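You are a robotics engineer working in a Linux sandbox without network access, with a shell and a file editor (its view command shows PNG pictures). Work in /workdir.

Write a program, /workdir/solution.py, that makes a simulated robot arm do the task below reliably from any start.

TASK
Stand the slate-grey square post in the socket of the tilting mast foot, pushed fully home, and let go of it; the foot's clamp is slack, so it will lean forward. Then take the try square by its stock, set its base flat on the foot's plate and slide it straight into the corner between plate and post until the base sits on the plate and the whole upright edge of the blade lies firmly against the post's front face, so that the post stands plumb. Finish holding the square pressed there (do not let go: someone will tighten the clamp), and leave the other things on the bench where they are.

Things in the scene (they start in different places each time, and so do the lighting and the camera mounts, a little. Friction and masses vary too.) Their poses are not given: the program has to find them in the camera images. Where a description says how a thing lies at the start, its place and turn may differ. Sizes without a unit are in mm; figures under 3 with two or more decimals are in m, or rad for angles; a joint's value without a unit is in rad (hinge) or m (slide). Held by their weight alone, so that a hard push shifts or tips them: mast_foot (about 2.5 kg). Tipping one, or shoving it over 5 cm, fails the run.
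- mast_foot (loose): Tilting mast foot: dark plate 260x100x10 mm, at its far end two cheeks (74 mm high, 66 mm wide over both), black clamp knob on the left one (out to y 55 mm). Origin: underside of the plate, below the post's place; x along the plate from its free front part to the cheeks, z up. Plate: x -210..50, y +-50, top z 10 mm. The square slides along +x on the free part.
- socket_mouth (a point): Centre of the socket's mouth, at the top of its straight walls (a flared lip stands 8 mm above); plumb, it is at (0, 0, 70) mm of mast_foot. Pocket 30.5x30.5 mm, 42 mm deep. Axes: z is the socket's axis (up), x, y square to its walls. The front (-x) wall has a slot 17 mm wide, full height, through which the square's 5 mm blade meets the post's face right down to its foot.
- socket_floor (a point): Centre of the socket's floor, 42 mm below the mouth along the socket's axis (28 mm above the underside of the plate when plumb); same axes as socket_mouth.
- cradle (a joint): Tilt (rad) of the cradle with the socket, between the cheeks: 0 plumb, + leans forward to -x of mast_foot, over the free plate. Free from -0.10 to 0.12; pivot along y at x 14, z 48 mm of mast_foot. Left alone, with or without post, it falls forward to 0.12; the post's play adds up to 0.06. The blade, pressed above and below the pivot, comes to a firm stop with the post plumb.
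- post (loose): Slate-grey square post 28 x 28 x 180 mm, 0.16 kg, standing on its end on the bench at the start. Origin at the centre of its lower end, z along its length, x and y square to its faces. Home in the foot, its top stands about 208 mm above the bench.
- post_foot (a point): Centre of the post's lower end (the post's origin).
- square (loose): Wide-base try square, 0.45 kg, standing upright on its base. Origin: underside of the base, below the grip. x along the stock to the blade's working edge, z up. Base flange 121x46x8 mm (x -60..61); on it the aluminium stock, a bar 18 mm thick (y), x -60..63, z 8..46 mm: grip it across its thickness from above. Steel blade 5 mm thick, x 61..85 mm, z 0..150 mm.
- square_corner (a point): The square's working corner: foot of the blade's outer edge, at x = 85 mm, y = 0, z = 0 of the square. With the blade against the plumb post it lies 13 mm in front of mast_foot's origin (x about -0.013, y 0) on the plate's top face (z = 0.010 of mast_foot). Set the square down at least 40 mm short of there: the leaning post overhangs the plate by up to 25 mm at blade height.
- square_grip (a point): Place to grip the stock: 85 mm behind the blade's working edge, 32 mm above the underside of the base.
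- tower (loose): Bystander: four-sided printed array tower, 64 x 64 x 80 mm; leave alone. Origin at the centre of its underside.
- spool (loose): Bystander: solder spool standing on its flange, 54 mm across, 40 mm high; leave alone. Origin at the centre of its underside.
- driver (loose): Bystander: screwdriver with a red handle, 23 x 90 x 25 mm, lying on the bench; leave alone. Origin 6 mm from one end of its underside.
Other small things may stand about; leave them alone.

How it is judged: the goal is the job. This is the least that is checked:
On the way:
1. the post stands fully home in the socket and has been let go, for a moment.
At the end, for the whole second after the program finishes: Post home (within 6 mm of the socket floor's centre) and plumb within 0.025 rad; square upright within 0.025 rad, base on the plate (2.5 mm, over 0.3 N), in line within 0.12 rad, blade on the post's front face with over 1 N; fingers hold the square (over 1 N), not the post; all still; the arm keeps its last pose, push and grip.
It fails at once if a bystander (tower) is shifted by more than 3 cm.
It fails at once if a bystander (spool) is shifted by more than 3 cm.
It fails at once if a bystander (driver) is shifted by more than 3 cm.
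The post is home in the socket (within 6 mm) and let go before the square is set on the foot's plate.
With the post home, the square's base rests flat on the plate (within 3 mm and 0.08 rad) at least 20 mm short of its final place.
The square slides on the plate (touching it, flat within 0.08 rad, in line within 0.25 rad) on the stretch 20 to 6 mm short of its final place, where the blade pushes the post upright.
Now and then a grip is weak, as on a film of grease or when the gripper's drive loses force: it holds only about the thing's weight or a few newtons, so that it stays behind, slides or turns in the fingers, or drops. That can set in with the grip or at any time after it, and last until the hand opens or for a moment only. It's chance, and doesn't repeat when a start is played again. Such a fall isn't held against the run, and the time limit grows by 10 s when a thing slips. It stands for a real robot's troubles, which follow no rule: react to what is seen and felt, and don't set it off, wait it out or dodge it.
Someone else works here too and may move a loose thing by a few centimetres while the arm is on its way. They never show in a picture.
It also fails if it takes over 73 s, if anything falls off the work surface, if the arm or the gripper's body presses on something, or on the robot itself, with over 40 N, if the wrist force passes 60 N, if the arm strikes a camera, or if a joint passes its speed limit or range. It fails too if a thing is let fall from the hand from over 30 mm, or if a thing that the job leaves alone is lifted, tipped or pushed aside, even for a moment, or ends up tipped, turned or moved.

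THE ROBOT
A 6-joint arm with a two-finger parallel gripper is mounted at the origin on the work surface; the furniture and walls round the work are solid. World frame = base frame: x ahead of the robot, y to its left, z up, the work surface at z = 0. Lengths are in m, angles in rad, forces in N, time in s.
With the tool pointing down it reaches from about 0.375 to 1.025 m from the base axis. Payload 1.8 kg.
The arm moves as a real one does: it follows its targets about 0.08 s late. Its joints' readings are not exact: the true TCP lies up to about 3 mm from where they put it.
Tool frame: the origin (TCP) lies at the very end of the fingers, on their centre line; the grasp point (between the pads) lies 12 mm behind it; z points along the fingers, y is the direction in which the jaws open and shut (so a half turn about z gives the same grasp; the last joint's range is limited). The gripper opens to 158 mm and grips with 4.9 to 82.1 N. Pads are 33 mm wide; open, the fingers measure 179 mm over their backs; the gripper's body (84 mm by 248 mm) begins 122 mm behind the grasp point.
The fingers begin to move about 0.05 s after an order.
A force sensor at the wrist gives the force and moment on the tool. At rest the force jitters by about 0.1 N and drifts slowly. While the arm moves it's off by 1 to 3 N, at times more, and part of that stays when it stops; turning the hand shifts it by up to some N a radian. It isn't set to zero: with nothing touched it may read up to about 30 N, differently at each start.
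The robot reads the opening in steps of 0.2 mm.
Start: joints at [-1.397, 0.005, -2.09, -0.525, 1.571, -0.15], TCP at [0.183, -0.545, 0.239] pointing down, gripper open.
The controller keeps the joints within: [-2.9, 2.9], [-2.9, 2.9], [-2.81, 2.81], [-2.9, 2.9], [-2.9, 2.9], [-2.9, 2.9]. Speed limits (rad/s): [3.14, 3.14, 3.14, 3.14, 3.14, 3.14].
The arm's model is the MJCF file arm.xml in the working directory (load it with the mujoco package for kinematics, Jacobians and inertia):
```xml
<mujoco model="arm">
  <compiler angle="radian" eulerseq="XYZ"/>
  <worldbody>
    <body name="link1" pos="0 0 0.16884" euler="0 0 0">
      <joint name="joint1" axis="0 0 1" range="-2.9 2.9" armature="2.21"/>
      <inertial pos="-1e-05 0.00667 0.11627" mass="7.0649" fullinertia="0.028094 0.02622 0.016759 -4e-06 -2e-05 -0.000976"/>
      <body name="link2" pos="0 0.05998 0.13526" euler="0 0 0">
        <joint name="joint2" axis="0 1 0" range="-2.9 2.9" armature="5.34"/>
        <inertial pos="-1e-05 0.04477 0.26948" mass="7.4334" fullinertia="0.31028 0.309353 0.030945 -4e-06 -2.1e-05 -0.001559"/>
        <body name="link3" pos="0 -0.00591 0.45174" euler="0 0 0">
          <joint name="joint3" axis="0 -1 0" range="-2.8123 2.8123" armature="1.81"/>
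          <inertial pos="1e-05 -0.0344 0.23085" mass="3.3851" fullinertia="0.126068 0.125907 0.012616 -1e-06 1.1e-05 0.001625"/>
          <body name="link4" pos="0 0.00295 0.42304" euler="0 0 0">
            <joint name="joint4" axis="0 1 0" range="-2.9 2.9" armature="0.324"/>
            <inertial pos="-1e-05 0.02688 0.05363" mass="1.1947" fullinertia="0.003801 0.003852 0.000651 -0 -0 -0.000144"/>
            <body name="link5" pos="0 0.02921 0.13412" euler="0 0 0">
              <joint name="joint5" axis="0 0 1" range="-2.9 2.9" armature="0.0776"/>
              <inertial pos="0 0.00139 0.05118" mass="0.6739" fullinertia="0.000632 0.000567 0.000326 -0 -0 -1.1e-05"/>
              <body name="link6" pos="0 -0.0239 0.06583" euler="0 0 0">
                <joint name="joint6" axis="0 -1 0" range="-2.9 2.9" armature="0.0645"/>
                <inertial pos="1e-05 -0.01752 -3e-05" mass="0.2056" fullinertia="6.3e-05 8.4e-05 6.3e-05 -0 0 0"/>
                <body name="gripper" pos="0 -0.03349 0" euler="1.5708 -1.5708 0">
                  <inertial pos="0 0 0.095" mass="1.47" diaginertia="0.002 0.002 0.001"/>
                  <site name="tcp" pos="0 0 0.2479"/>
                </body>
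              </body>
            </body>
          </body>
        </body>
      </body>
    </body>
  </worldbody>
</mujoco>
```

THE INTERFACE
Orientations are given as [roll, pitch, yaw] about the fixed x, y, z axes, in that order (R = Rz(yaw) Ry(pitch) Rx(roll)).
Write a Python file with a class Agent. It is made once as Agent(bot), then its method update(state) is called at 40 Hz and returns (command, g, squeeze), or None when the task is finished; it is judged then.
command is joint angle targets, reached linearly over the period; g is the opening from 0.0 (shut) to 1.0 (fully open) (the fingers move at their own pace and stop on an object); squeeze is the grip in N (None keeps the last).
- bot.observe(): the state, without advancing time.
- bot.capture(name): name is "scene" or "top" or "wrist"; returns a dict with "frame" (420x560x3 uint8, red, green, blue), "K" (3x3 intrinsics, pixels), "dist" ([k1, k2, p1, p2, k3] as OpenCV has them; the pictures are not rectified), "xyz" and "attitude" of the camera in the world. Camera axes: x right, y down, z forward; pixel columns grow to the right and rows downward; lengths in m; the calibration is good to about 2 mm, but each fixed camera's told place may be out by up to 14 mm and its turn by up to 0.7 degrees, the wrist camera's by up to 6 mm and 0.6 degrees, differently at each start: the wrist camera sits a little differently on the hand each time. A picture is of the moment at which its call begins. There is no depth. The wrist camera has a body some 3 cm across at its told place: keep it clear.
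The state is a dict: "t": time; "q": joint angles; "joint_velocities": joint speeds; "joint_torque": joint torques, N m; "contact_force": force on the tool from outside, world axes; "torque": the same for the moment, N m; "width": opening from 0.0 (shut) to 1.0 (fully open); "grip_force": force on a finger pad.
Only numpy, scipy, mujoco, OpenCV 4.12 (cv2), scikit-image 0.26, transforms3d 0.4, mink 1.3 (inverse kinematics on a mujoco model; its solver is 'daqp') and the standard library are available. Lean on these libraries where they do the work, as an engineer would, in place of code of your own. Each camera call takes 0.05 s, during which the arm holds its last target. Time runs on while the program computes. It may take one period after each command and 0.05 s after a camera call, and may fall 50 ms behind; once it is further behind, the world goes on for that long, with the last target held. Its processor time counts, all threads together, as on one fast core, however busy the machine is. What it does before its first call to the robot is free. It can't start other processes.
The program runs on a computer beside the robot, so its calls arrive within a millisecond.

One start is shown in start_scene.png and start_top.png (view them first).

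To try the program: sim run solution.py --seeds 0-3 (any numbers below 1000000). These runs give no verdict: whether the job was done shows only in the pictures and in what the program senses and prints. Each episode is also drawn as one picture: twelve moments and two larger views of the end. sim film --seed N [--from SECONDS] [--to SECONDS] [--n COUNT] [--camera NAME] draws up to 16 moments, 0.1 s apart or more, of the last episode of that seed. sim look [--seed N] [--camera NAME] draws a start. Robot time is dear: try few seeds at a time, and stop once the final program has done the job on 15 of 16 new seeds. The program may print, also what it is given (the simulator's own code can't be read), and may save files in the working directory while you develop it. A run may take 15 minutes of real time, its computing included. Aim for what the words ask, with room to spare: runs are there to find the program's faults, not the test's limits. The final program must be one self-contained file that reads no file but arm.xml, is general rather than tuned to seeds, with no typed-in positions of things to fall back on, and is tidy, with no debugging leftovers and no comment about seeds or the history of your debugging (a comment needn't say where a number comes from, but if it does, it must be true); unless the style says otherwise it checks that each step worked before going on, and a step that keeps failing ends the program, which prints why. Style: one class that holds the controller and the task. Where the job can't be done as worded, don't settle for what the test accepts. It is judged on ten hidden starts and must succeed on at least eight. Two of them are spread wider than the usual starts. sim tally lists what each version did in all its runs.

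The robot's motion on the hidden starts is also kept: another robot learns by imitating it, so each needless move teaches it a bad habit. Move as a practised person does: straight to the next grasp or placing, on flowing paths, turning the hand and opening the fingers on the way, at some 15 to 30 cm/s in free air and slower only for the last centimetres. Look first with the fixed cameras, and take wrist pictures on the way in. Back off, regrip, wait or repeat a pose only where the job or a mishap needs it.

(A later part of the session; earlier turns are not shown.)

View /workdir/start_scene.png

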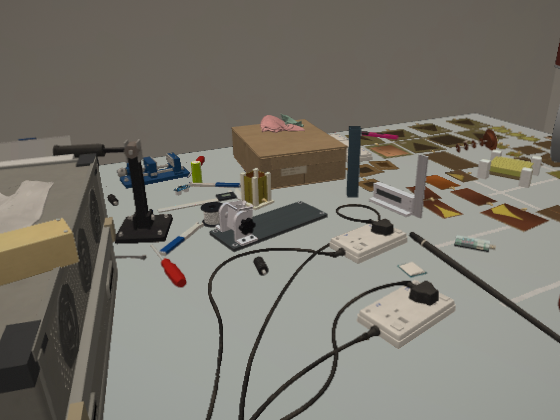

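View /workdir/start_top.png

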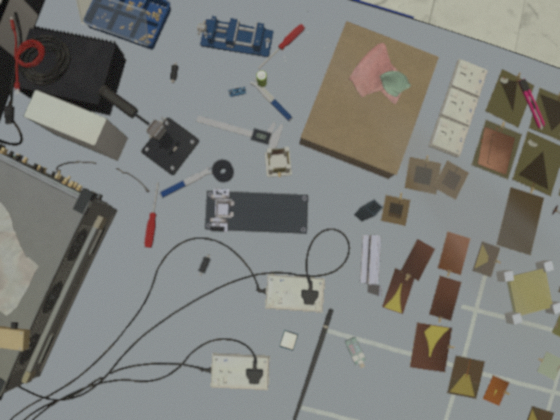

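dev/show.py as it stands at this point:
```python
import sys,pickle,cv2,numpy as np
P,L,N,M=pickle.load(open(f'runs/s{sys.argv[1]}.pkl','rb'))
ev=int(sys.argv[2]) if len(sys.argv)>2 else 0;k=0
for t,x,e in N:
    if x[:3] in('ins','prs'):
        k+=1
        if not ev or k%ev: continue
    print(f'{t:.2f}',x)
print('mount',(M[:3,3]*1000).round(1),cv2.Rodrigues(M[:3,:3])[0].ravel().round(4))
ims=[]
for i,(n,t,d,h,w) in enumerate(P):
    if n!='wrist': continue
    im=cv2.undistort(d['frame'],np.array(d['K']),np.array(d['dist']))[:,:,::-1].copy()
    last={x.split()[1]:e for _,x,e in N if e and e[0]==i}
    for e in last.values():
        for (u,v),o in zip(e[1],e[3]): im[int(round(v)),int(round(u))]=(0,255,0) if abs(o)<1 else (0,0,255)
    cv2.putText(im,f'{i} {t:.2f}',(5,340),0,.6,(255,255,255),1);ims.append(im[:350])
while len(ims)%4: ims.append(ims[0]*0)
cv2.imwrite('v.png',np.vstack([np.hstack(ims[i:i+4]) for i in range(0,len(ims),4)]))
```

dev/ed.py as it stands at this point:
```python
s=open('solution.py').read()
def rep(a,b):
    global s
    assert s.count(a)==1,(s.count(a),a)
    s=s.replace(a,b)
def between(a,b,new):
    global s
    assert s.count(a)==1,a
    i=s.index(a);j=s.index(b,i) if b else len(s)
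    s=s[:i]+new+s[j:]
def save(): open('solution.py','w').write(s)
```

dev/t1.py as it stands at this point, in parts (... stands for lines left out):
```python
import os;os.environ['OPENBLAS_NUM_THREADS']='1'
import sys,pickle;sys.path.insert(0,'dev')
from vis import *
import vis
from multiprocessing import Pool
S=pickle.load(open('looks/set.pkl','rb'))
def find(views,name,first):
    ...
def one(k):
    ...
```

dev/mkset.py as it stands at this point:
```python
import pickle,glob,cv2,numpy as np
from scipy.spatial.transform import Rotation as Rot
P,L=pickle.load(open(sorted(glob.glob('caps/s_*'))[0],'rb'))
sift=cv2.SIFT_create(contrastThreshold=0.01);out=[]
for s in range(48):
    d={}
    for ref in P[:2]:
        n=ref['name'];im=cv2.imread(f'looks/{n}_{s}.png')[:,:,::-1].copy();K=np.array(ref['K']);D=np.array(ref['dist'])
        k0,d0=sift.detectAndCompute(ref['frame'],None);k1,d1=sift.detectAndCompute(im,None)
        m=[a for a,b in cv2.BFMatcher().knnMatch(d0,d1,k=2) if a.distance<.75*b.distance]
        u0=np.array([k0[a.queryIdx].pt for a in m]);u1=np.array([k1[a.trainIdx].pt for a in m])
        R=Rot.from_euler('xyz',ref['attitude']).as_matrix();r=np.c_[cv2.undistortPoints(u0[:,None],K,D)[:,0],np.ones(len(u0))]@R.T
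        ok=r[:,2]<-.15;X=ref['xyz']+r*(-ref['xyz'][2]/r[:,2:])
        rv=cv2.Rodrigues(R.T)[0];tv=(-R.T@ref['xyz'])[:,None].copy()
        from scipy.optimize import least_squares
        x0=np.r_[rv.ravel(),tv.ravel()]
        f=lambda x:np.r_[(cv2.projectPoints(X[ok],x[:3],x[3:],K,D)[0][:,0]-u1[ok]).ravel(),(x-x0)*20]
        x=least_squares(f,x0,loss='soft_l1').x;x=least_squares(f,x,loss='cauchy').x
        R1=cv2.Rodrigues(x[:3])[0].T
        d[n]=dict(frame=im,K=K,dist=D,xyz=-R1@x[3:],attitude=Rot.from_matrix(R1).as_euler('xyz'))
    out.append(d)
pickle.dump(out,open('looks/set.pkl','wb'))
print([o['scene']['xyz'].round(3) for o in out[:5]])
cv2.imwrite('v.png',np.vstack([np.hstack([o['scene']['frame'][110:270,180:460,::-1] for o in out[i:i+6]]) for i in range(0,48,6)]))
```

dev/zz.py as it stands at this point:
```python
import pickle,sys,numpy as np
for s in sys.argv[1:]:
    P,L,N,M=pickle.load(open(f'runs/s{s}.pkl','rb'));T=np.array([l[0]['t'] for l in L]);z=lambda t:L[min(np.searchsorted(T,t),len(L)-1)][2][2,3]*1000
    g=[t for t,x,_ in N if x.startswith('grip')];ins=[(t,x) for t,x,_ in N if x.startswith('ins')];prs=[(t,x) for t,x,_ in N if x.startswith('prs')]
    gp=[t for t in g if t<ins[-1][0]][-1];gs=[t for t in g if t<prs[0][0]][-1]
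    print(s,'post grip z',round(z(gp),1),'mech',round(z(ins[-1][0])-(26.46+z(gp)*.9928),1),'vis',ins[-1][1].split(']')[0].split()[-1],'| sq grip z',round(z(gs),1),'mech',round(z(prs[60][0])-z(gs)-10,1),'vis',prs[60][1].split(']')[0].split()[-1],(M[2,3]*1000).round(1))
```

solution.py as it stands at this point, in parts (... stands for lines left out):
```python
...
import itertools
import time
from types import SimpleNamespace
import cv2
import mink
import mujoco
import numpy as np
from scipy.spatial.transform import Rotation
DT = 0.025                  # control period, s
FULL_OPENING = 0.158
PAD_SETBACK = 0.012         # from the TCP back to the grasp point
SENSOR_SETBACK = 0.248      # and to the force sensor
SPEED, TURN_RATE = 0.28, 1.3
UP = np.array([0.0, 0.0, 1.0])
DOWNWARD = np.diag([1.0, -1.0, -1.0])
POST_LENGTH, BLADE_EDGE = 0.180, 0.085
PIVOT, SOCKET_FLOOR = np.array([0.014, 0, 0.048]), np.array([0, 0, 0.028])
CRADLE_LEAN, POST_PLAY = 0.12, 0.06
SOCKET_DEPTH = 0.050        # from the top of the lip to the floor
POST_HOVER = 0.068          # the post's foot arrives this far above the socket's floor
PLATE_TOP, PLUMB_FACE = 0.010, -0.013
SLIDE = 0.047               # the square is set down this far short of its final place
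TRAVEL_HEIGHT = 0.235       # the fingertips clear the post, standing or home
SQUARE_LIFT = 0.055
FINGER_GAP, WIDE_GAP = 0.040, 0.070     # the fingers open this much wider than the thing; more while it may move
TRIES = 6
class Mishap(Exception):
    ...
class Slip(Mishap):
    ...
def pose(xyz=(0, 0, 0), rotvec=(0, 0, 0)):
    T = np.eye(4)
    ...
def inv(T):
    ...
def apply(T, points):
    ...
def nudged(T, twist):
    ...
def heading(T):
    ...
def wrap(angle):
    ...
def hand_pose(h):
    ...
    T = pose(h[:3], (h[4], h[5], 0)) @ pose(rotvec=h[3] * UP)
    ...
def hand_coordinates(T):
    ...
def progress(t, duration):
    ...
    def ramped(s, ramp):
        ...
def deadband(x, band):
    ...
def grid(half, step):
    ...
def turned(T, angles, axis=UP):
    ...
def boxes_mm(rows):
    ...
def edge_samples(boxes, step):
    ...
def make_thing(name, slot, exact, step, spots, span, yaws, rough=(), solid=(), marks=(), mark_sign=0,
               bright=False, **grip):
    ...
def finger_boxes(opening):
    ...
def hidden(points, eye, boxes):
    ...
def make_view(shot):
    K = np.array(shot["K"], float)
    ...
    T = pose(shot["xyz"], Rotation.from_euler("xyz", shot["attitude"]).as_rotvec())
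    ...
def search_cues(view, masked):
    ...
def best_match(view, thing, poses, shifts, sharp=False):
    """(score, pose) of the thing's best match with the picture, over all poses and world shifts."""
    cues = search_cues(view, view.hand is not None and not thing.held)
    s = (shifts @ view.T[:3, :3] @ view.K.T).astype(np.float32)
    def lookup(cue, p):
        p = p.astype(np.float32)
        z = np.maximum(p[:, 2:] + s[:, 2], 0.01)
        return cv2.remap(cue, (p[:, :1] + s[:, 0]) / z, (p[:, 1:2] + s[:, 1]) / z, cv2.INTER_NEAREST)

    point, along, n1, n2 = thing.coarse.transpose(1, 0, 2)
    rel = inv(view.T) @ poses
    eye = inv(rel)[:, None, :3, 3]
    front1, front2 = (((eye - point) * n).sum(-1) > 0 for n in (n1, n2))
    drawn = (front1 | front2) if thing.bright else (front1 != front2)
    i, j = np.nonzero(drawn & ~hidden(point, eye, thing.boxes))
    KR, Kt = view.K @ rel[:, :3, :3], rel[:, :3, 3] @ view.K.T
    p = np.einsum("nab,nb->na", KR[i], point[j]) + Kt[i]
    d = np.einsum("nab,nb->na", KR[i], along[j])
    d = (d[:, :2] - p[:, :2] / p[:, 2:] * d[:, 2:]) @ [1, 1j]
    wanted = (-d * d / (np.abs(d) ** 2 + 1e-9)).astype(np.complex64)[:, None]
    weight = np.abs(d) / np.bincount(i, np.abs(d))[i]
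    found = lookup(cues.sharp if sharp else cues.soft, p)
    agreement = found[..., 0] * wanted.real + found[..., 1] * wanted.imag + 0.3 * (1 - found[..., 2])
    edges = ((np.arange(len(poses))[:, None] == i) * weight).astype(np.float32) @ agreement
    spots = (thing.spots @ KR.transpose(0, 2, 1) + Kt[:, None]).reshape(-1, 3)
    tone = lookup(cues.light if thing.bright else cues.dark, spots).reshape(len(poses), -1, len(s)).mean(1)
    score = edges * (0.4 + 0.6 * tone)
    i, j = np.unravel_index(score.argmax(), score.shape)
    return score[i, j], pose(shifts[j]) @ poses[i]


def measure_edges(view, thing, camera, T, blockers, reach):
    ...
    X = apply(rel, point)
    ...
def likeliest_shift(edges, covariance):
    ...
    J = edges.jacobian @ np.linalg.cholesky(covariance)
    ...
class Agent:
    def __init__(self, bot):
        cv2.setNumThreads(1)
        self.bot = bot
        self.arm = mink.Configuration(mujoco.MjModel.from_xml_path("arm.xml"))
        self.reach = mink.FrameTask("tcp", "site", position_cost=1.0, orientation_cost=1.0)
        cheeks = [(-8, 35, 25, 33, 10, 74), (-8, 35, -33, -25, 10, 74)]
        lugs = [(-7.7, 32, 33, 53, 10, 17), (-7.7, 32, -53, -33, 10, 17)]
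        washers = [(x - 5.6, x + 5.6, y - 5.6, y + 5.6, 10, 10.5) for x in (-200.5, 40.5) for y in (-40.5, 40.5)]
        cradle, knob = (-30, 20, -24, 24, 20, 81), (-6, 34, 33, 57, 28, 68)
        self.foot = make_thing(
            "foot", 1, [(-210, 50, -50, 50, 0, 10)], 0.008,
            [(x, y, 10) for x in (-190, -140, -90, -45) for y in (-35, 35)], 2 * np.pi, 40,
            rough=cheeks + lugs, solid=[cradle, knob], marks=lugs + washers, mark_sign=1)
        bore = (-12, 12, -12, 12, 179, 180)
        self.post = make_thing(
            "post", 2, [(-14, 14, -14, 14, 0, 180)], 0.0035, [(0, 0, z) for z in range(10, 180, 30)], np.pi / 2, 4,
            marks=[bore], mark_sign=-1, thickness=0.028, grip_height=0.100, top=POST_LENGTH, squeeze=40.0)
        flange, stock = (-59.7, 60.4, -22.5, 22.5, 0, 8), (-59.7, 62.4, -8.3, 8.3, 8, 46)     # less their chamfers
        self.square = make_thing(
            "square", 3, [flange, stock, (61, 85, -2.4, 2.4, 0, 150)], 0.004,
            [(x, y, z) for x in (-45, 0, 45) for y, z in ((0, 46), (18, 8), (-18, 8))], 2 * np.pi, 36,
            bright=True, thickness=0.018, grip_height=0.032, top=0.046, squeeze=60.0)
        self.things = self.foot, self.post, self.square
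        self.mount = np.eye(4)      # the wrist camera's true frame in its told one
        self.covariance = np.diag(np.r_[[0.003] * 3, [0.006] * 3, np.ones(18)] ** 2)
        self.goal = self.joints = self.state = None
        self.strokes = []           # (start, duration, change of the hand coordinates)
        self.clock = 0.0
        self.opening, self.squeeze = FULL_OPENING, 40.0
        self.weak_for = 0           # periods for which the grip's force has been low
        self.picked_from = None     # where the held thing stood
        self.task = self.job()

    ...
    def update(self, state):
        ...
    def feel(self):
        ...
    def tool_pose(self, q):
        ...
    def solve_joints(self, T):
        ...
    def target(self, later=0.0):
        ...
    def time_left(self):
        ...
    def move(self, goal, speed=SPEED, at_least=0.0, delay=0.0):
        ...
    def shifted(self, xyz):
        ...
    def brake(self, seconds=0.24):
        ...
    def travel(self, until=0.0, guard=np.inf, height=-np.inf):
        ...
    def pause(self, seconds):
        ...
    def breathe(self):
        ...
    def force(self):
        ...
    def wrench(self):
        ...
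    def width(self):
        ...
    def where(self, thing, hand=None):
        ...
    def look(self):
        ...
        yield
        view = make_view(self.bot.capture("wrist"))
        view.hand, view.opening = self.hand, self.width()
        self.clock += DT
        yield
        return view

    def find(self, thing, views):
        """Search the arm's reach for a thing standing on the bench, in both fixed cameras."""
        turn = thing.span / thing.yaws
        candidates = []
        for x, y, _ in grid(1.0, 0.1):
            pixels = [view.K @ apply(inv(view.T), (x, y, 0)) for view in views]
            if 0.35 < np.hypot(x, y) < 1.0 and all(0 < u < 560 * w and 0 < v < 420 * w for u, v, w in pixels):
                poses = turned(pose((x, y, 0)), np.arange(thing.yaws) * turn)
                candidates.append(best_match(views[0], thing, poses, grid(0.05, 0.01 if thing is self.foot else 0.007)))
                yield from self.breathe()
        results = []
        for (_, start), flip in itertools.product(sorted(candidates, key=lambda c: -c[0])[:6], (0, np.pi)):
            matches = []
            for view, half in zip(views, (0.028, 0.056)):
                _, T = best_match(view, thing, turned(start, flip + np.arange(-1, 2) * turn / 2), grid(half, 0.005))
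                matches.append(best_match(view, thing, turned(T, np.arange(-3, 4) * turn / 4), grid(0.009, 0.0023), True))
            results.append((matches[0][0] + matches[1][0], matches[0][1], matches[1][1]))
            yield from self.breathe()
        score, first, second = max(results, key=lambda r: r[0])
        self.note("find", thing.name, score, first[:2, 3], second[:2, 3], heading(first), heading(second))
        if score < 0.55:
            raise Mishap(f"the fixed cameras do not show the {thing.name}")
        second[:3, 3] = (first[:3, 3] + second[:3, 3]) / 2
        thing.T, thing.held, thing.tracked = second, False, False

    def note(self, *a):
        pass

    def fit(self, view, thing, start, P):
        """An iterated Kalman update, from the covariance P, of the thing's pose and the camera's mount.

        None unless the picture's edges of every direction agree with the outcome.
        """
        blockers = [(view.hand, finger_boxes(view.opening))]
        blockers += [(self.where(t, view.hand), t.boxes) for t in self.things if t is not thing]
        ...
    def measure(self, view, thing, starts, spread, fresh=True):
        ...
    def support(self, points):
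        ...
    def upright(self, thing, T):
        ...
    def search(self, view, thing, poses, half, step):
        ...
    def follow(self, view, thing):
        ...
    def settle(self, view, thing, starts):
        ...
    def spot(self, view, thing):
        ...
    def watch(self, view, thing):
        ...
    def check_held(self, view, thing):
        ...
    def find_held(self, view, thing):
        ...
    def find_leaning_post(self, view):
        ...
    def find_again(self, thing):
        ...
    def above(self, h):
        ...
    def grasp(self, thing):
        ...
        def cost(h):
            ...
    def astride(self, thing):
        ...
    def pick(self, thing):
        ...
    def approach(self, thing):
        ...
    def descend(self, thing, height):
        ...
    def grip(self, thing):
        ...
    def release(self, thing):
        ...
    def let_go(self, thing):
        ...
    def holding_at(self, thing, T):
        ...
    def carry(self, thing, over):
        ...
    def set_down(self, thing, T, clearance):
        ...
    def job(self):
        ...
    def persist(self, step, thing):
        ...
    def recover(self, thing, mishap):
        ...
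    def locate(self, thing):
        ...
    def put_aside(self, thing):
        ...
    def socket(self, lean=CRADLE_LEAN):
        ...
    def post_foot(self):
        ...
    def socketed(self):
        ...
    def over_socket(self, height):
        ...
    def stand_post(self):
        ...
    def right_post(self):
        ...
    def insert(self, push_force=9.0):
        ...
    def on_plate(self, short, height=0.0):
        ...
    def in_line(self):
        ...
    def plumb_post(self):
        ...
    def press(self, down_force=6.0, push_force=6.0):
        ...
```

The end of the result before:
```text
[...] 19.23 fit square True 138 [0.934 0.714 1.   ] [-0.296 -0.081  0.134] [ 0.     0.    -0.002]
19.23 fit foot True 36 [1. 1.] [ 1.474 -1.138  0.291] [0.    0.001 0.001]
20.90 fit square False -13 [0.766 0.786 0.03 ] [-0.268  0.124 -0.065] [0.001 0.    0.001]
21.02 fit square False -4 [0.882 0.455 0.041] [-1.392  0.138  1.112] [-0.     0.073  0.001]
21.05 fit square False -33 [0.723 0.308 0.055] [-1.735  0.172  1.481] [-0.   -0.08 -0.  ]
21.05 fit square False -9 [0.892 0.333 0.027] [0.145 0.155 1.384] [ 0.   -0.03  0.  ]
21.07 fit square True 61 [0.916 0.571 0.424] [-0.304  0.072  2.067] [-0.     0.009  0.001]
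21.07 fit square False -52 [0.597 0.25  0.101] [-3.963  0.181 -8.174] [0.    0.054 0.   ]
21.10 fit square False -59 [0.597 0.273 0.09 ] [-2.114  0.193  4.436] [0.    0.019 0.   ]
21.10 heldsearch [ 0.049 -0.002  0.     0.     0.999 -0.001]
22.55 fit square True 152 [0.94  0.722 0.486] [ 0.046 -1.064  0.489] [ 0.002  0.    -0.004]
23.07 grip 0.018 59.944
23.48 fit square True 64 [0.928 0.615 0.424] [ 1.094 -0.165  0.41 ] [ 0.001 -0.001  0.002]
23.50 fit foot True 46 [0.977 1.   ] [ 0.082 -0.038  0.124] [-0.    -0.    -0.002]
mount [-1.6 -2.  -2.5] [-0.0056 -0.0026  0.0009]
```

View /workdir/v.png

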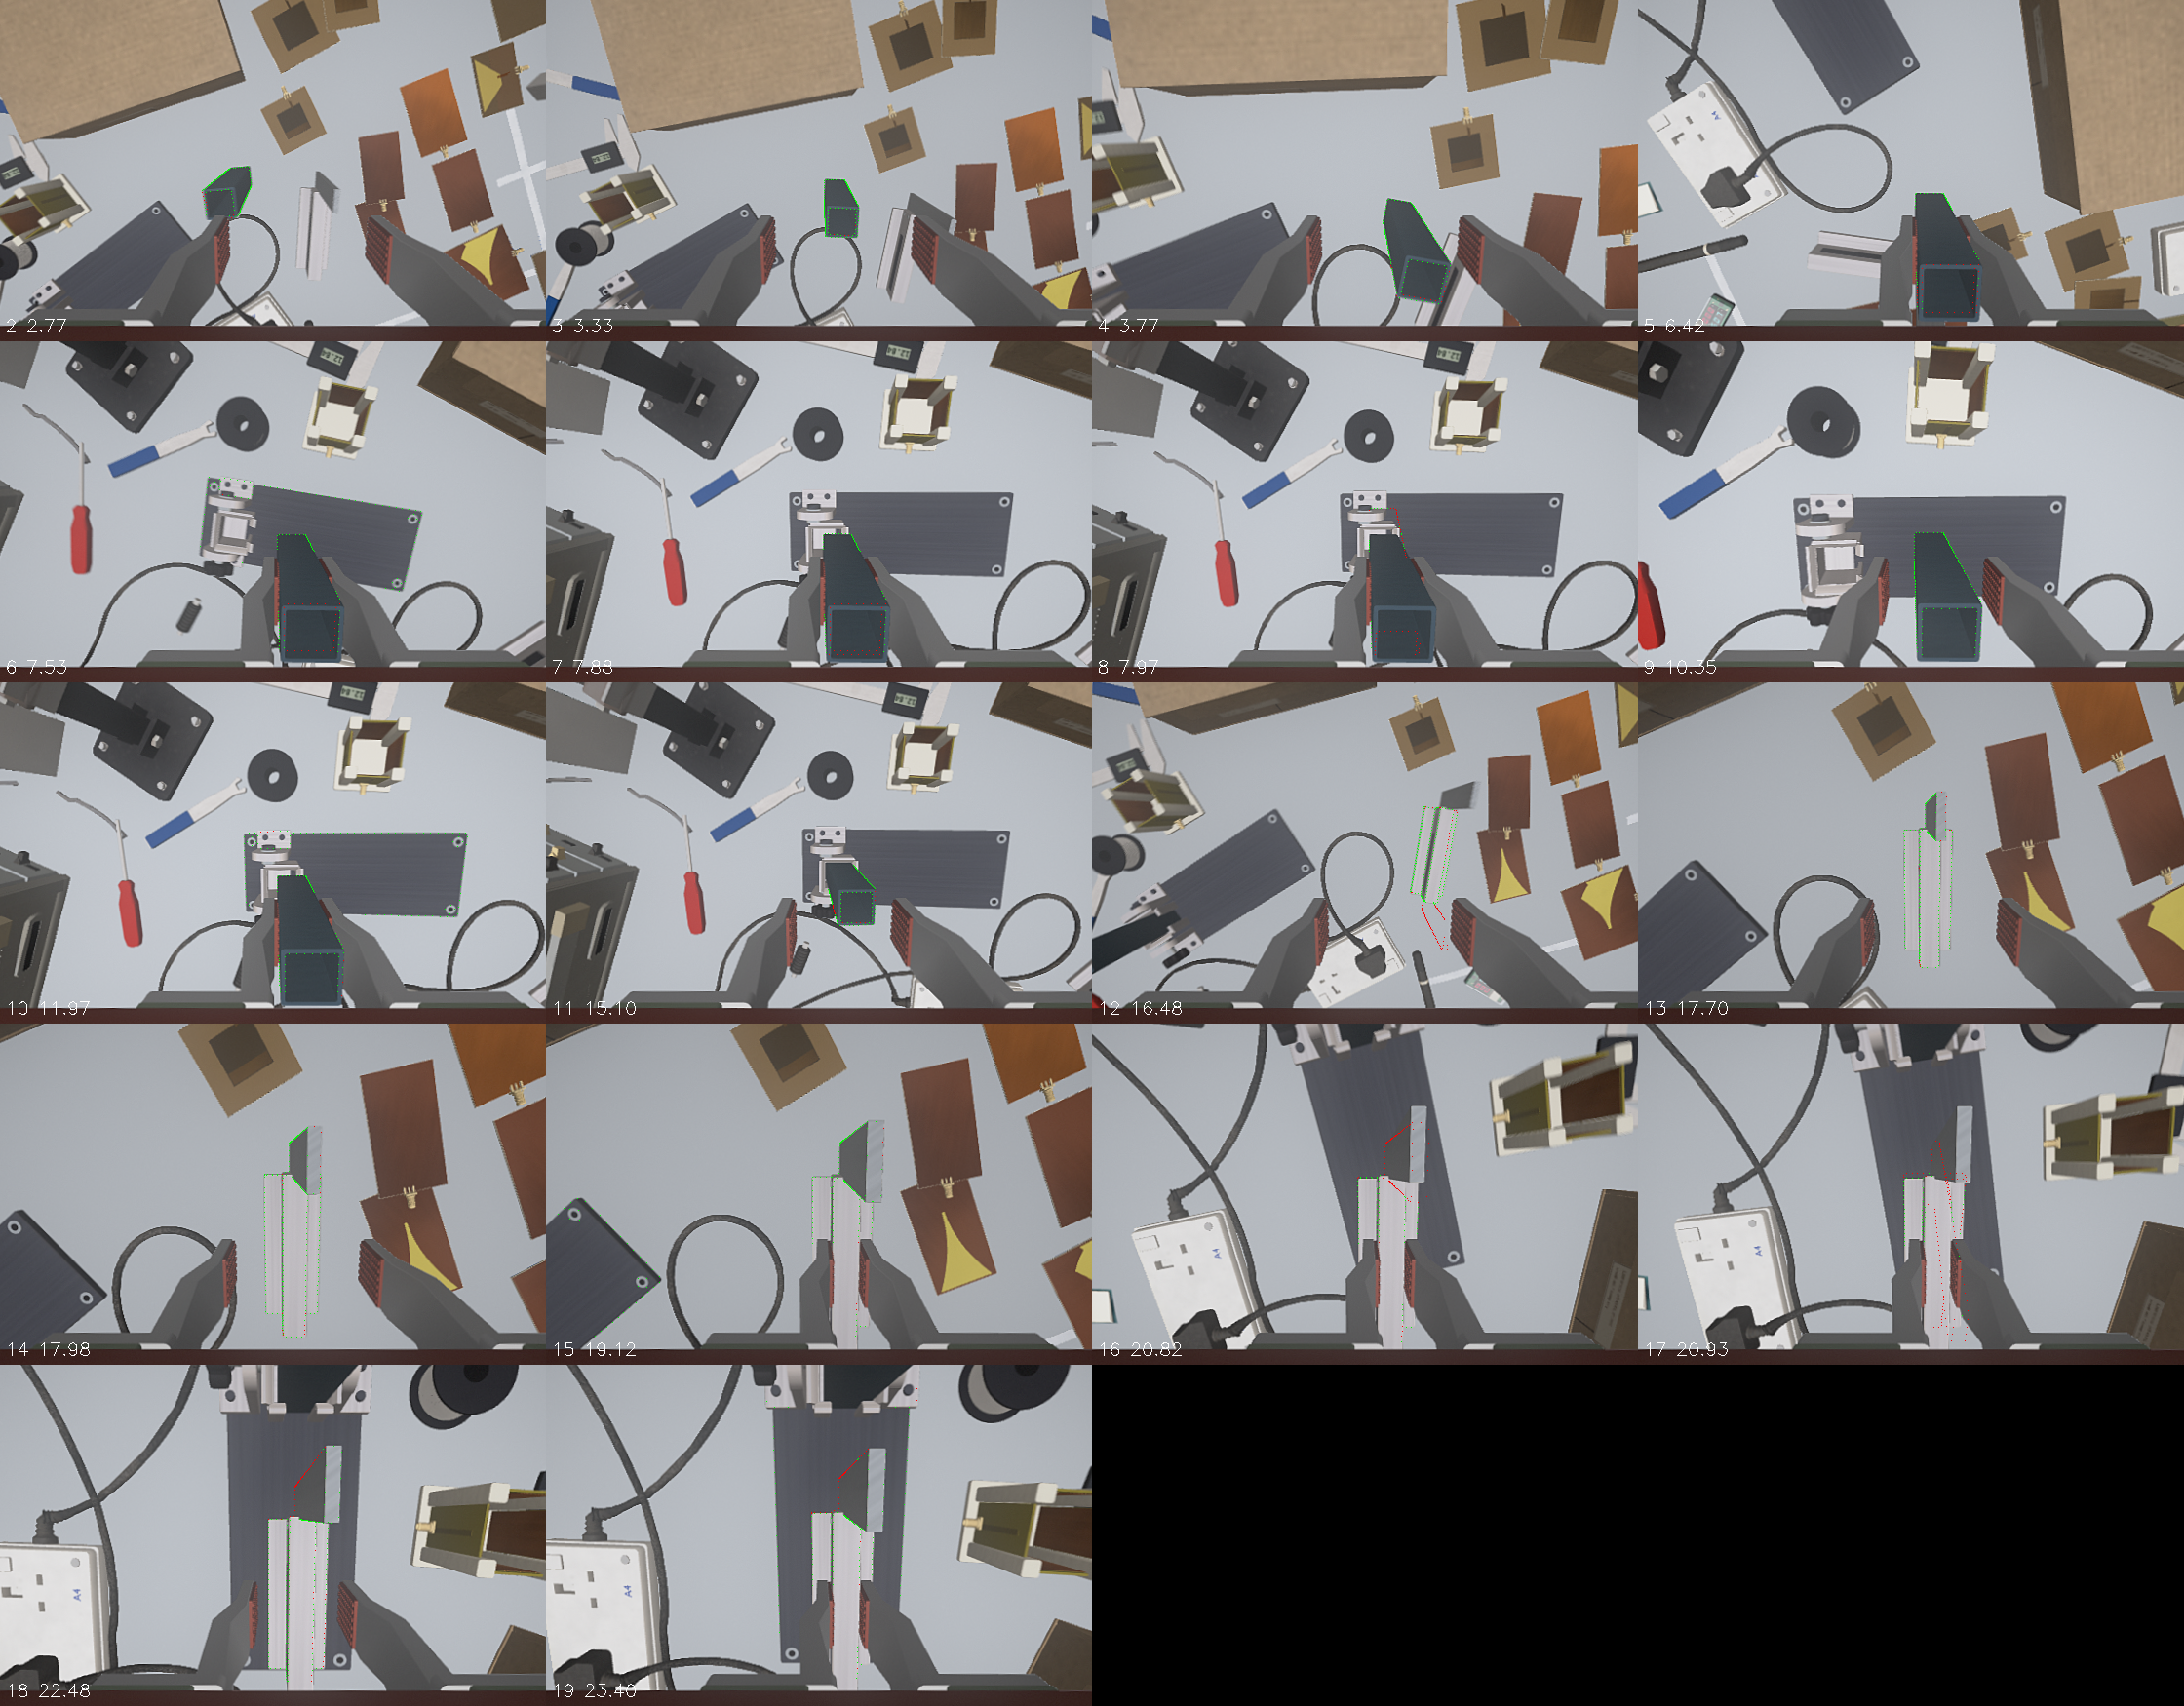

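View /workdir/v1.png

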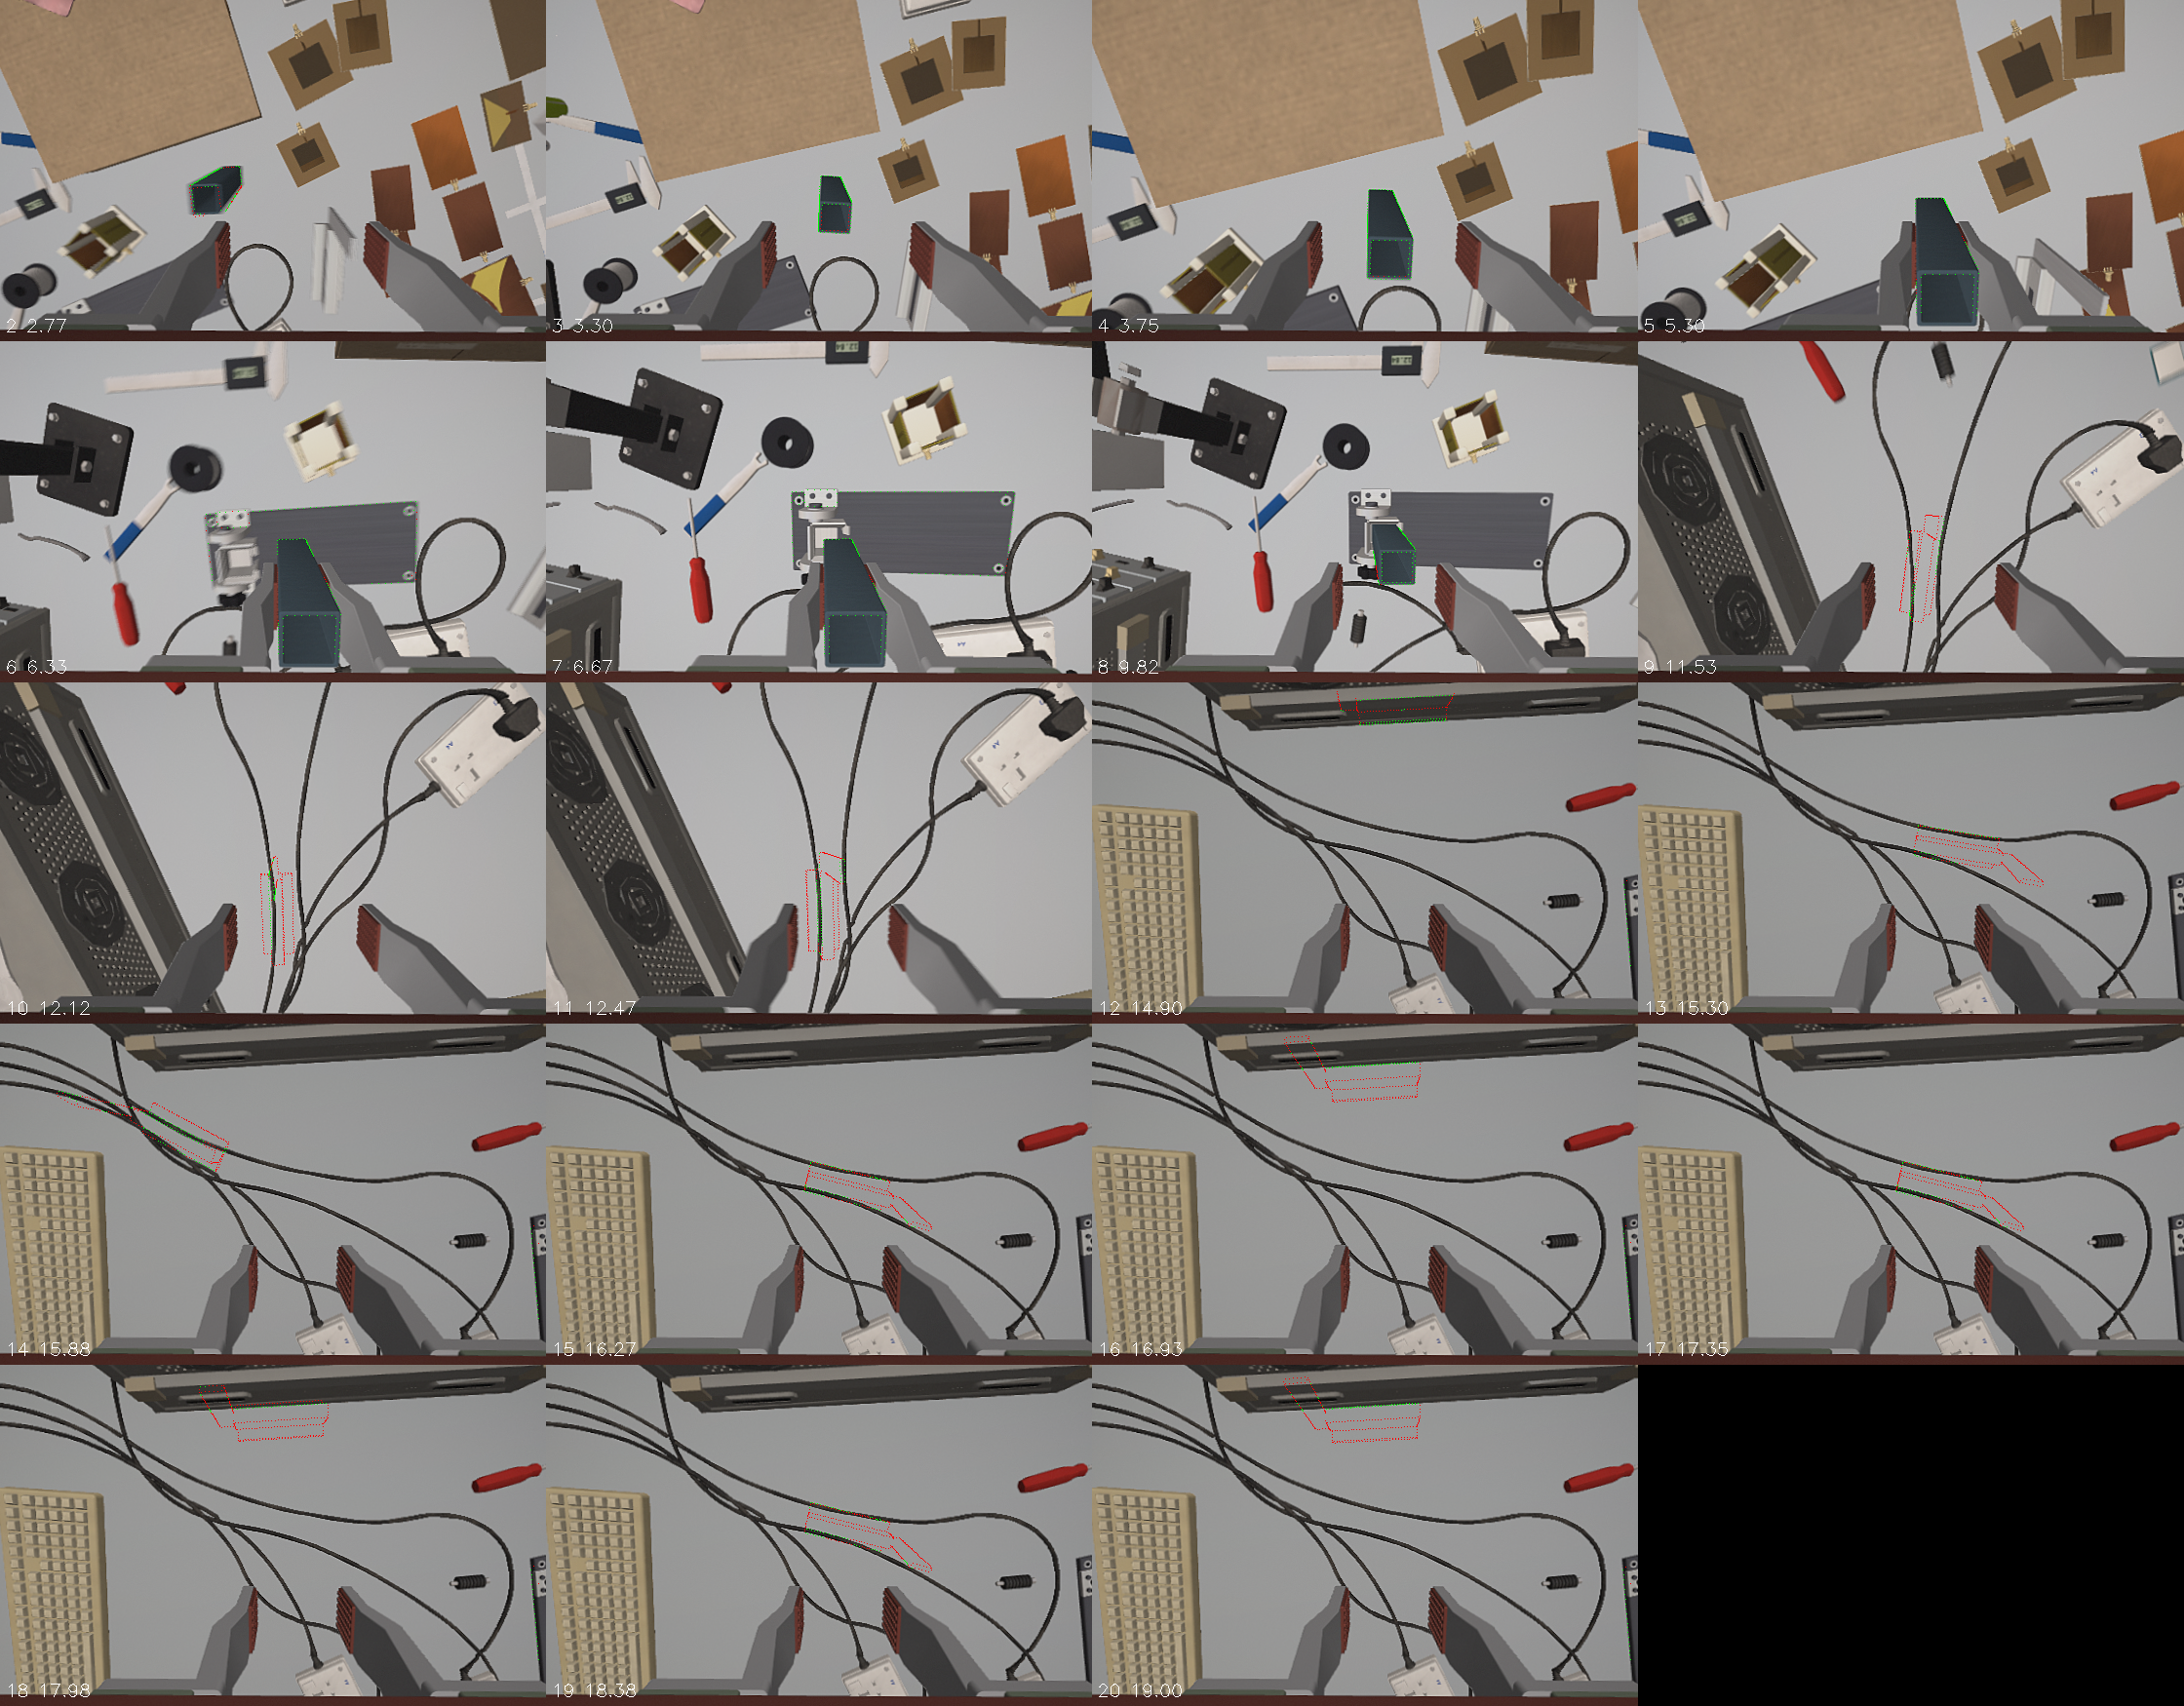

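```bash
cd /workdir; python dev/show.py 11 | head -3; cat > dev/t2.py <<'E'
import os;os.environ['OPENBLAS_NUM_THREADS']='1'
import sys,pickle,glob;sys.path.insert(0,'.')
from solution import *
import solution
from multiprocessing import Pool
def run(g):
    try:
        while 1: next(g)
    except StopIteration as e: return e.value
S=[(f'L{i}',d['scene'],d['top']) for i,d in enumerate(pickle.load(open('looks/set.pkl','rb')))]
for f in sorted(glob.glob('runs/s*.pkl')):
    P=pickle.load(open(f,'rb'))[0];S.append((f[5:-4],P[0][2],P[1][2]))
class A(Agent):
    def note(s,*a): s.last=a
def one(k):
    n,a,b=S[k];V=[make_view(a),make_view(b)];ag=A(None);ag.tick_began=0;o=[n]
    for t,c,r in ((ag.square,(.5,-.06),.12),(ag.foot,(.62,.31),.07),(ag.post,(.66,.03),.16)):
        t0=time.process_time()
        try: run(ag.find(t,V))
        except Mishap: pass
        R=ag.last[-1];good=[x[0] for x in R if np.linalg.norm(x[1][:2,3]-c)<r and (t is not ag.foot or 0<heading(x[1])<3)];bad=[x[0] for x in R if x[0] not in good]
        o+=[max(good,default=0),max(bad,default=0),time.process_time()-t0]
    return o
R=Pool(4).map(one,range(len(S)))
for j in (1,4,7):
    R.sort(key=lambda o:o[j]-o[j+1]);print(' '.join(f'{o[0]}:{o[j]:.2f}/{o[j+1]:.2f}' for o in R[:8]),'| median',np.median([o[j]-o[j+1] for o in R]).round(2),'t',np.mean([o[j+2] for o in R]).round(2))
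E
sed -i 's/heading(first), heading(second))/heading(first), heading(second), results)/' solution.py; sed -i "s/        ex=None/        ex=None\n        if a[0]=='find': a=a[:-1]/" dev/rec.py; python dev/t2.py
python -c "
import pickle,cv2,numpy as np
r=[]
for s in (11,2,9):
    P=pickle.load(open(f'runs/s{s}.pkl','rb'))[0]
    r.append(np.vstack([cv2.resize(P[0][2]['frame'][110:260,310:460,::-1],None,fx=4,fy=4,interpolation=cv2.INTER_CUBIC),cv2.resize(P[1][2]['frame'][170:320,300:450,::-1],None,fx=4,fy=4,interpolation=cv2.INTER_CUBIC)]))
cv2.imwrite('v.png',np.hstack(r))"
```

View /workdir/v.png

```text
0.23 find post 1.809 [ 0.671 -0.027] [ 0.666 -0.034] 0.785 0.982
1.23 find square 0.635 [0.274 0.558] [0.282 0.543] 2.443 2.356
2.02 find foot 1.370 [0.615 0.282] [0.608 0.278] 1.335 1.335
s11:0.52/0.64 L2:0.82/0.63 L36:0.82/0.63 s2:0.85/0.64 L25:0.79/0.57 L6:0.86/0.65 L11:0.79/0.57 s6:0.86/0.60 | median 0.4 t 0.77
s1:1.22/0.93 L31:1.22/0.91 L47:1.31/1.00 L33:1.20/0.88 L18:1.26/0.93 L1:1.31/0.97 L19:1.29/0.95 L28:1.30/0.95 | median 0.39 t 0.5
L38:1.57/1.19 L41:1.60/1.19 L20:1.69/1.20 s2:1.76/1.21 L46:1.77/1.21 L17:1.78/1.19 L16:1.74/1.16 L15:1.80/1.21 | median 0.69 t 0.09
```

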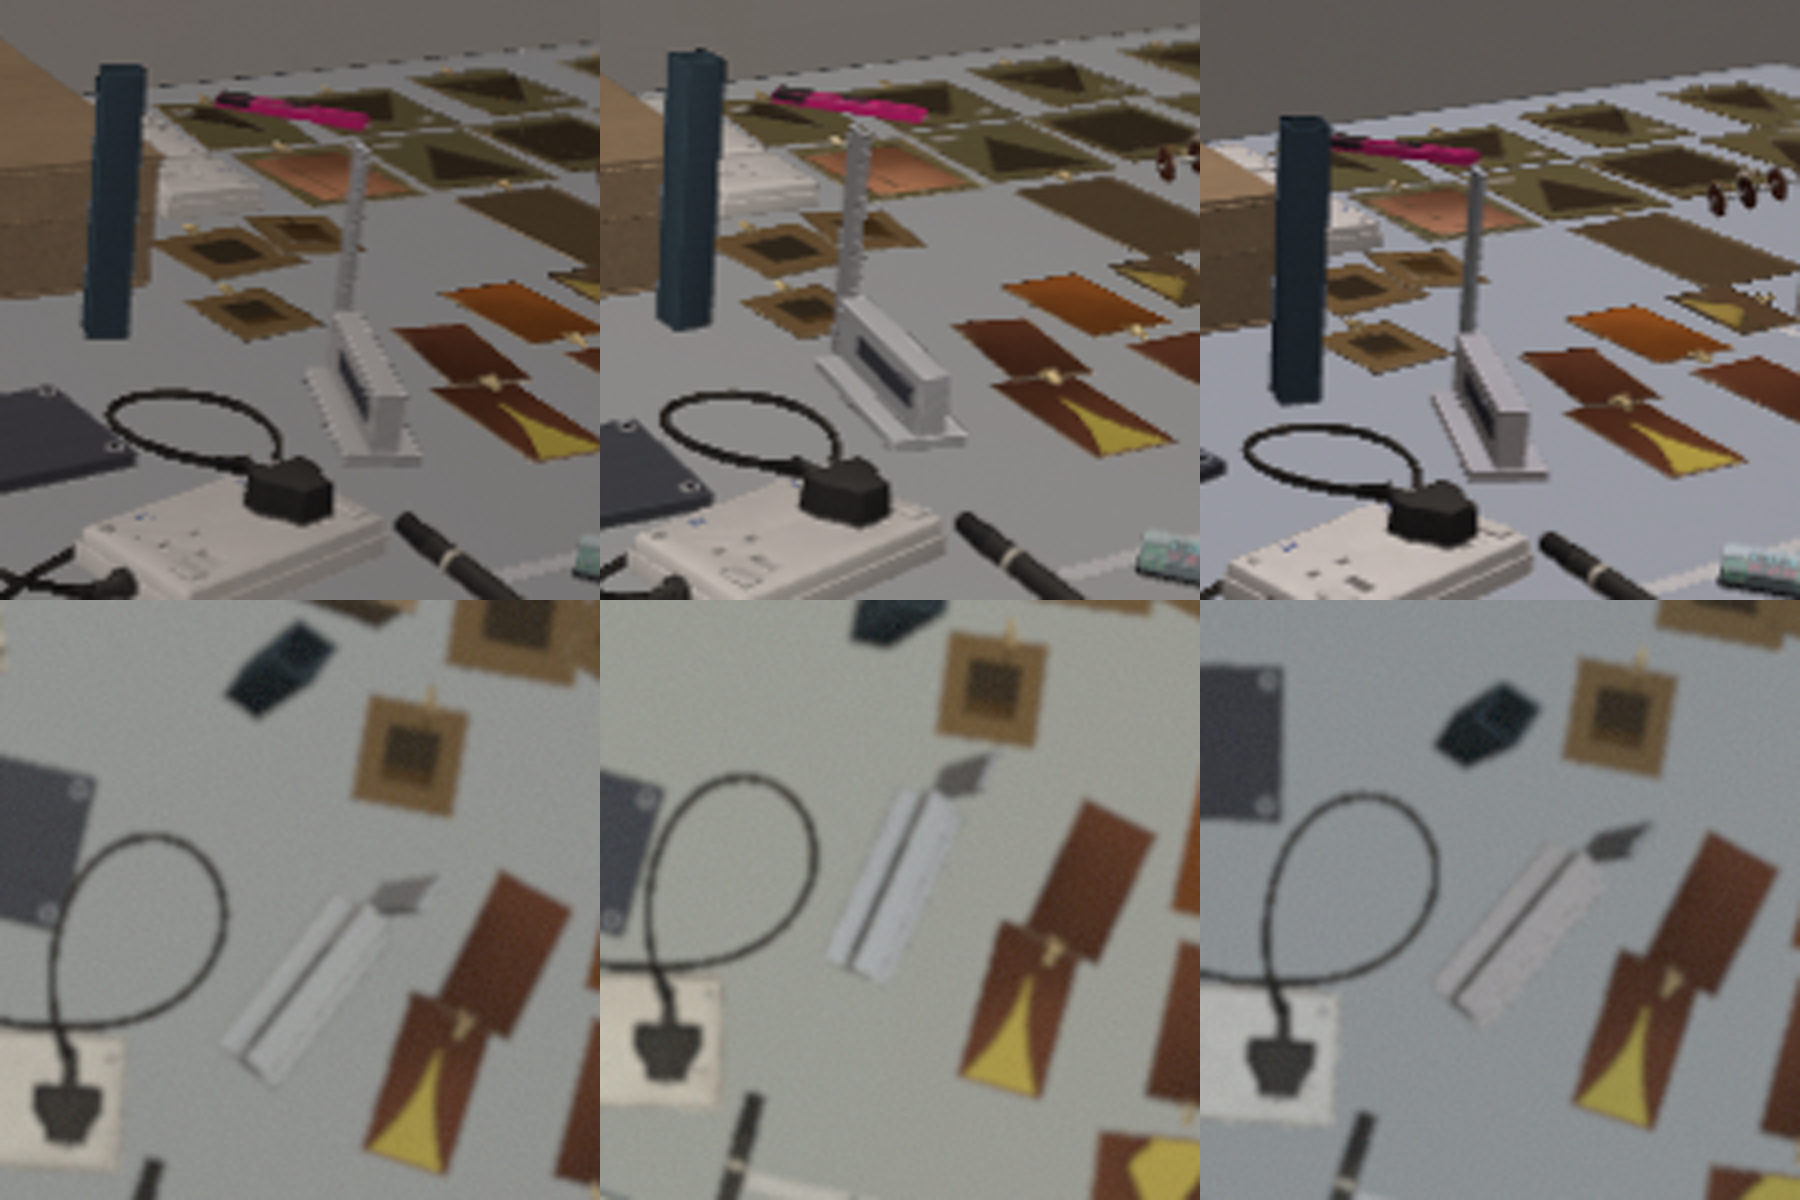

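```bash
cd /workdir; cat > dev/m4.py <<'E'
import sys,pickle,glob;sys.path.insert(0,'.')
from solution import *
def run(g):
    try:
        while 1: next(g)
    except StopIteration as e: return e.value
rows=[]
for f in sorted(glob.glob('caps/s_*')):
    P,L=pickle.load(open(f,'rb'));a=Agent(None);a.tick_began=0
    V=[make_view(p) for p in P[:2]]
    for t in a.things: run(a.find(t,V))
    for k in (4,6):
        p=P[k];v=make_view(p);v.hand=a.tool_pose(p['st']['q']);v.opening=p['st']['width']*.158
        run(a.watch(v,a.foot));run(a.watch(v,a.square))
    side=np.sign(apply(inv(a.square.T),v.told[:3,3])[1])
    X,Z=np.meshgrid(-.07+np.arange(800)/5000,.06-np.arange(300)/5000)
    q=apply(inv(v.told@a.mount)@a.square.T,np.dstack([X,X*0+side*.009,Z]))@v.K.T
    im=cv2.remap(v.image,(q[...,:2]/q[...,2:]).astype(np.float32),None,cv2.INTER_CUBIC).clip(0,255).astype(np.uint8)[:,:,::-1].copy()
    im[::50,::4]=(0,0,255);im[::4,::50]=(0,0,255);rows.append(im)
cv2.imwrite('v.png',np.vstack(rows))
E
python dev/m4.py
```

View /workdir/v.png

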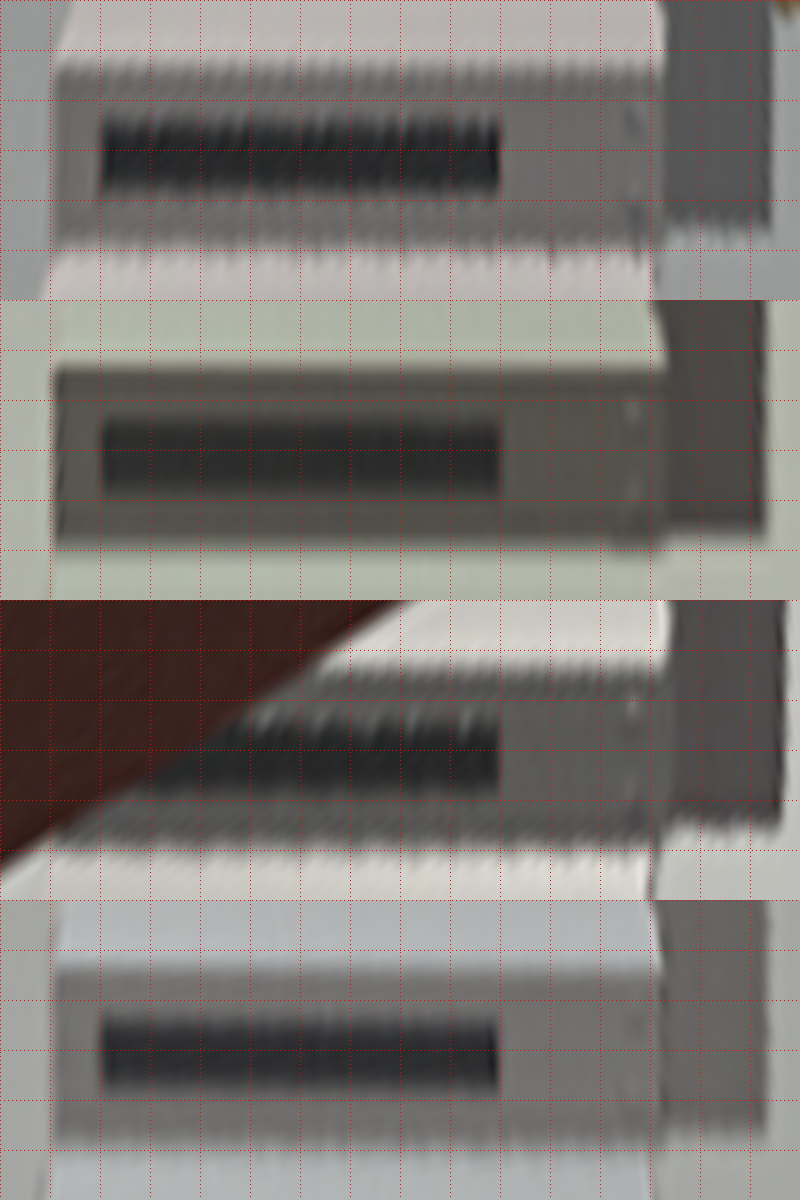

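```bash
cd /workdir; cat > dev/e5.py <<'E'
import sys;sys.path.insert(0,'dev')
from ed import *
import ed
rep("        self.square = make_thing(\n","        label = (-50, 30, -8.4, 8.4, 21, 36)\n        self.square = make_thing(\n")
rep("for x in (-45, 0, 45) for y, z in ((0, 46), (18, 8), (-18, 8))], 2 * np.pi, 36,\n            bright=True,","for x in (-50, -17, 17, 50) for y, z in ((0, 46), (18, 8), (-18, 8))], 2 * np.pi, 36,\n            rough=[label], bright=True,")
rep("0.03 ** 2","0.02 ** 2")
rep("edges * (0.4 + 0.6 * tone)","edges * (0.3 + 0.7 * tone ** 2)")
between("    def find(self","    def note(",'''    def find(self, thing, views):
        """Search the arm's reach for a thing standing on the bench, in both fixed cameras.

        The cameras' errors differ, so each may place the thing a few centimetres from the other.
        """
        turn = thing.span / thing.yaws
        step = 0.01 if thing is self.foot else 0.007
        candidates = []
        for x, y, _ in grid(1.0, 0.1):
            pixels = [view.K @ apply(inv(view.T), (x, y, 0)) for view in views]
            if 0.35 < np.hypot(x, y) < 1.0 and all(0 < u < 560 * w and 0 < v < 420 * w for u, v, w in pixels):
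                poses = turned(pose((x, y, 0)), np.arange(thing.yaws) * turn)
                candidates.append(best_match(views[0], thing, poses, grid(0.05, step)))
                yield from self.breathe()
        results = []
        for (_, start), flip in itertools.product(sorted(candidates, key=lambda c: -c[0])[:8], (0, np.pi)):
            matches, T = [], turned(start, [flip])[0]
            for view, half in zip(views, (0.04, 0.07)):
                _, T = best_match(view, thing, turned(T, np.arange(-1, 2) * turn / 2), grid(half, 0.005))
                matches.append(best_match(view, thing, turned(T, np.arange(-3, 4) * turn / 4), grid(0.009, 0.0023), True))
                yield from self.breathe()
            (first_score, first), (second_score, second) = matches
            second[:3, 3] = (first[:3, 3] + second[:3, 3]) / 2
            results.append((first_score + second_score, second))
        score, thing.T = max(results, key=lambda r: r[0])
        self.note("find", thing.name, score, thing.T[:2, 3], heading(thing.T), results)
        if score < 0.6:
            raise Mishap(f"the fixed cameras do not show the {thing.name}")

''')
save()
E
python dev/e5.py; python dev/t2.py
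```

```text
L38:0.91/0.77 L25:0.91/0.77 L36:0.92/0.78 L6:0.92/0.78 s6:0.93/0.77 L2:0.94/0.78 s2:0.94/0.77 L22:0.99/0.79 | median 0.27 t 0.97
L31:1.25/0.95 L47:1.34/1.03 s1:1.26/0.96 L18:1.31/0.97 L19:1.34/0.99 L27:1.31/0.96 L33:1.25/0.89 L21:1.33/0.97 | median 0.42 t 0.51
L38:1.59/1.25 L46:1.80/1.31 L20:1.74/1.24 L35:1.80/1.26 s2:1.80/1.25 s7:1.78/1.21 L16:1.78/1.21 L17:1.82/1.25 | median 0.61 t 0.1
```

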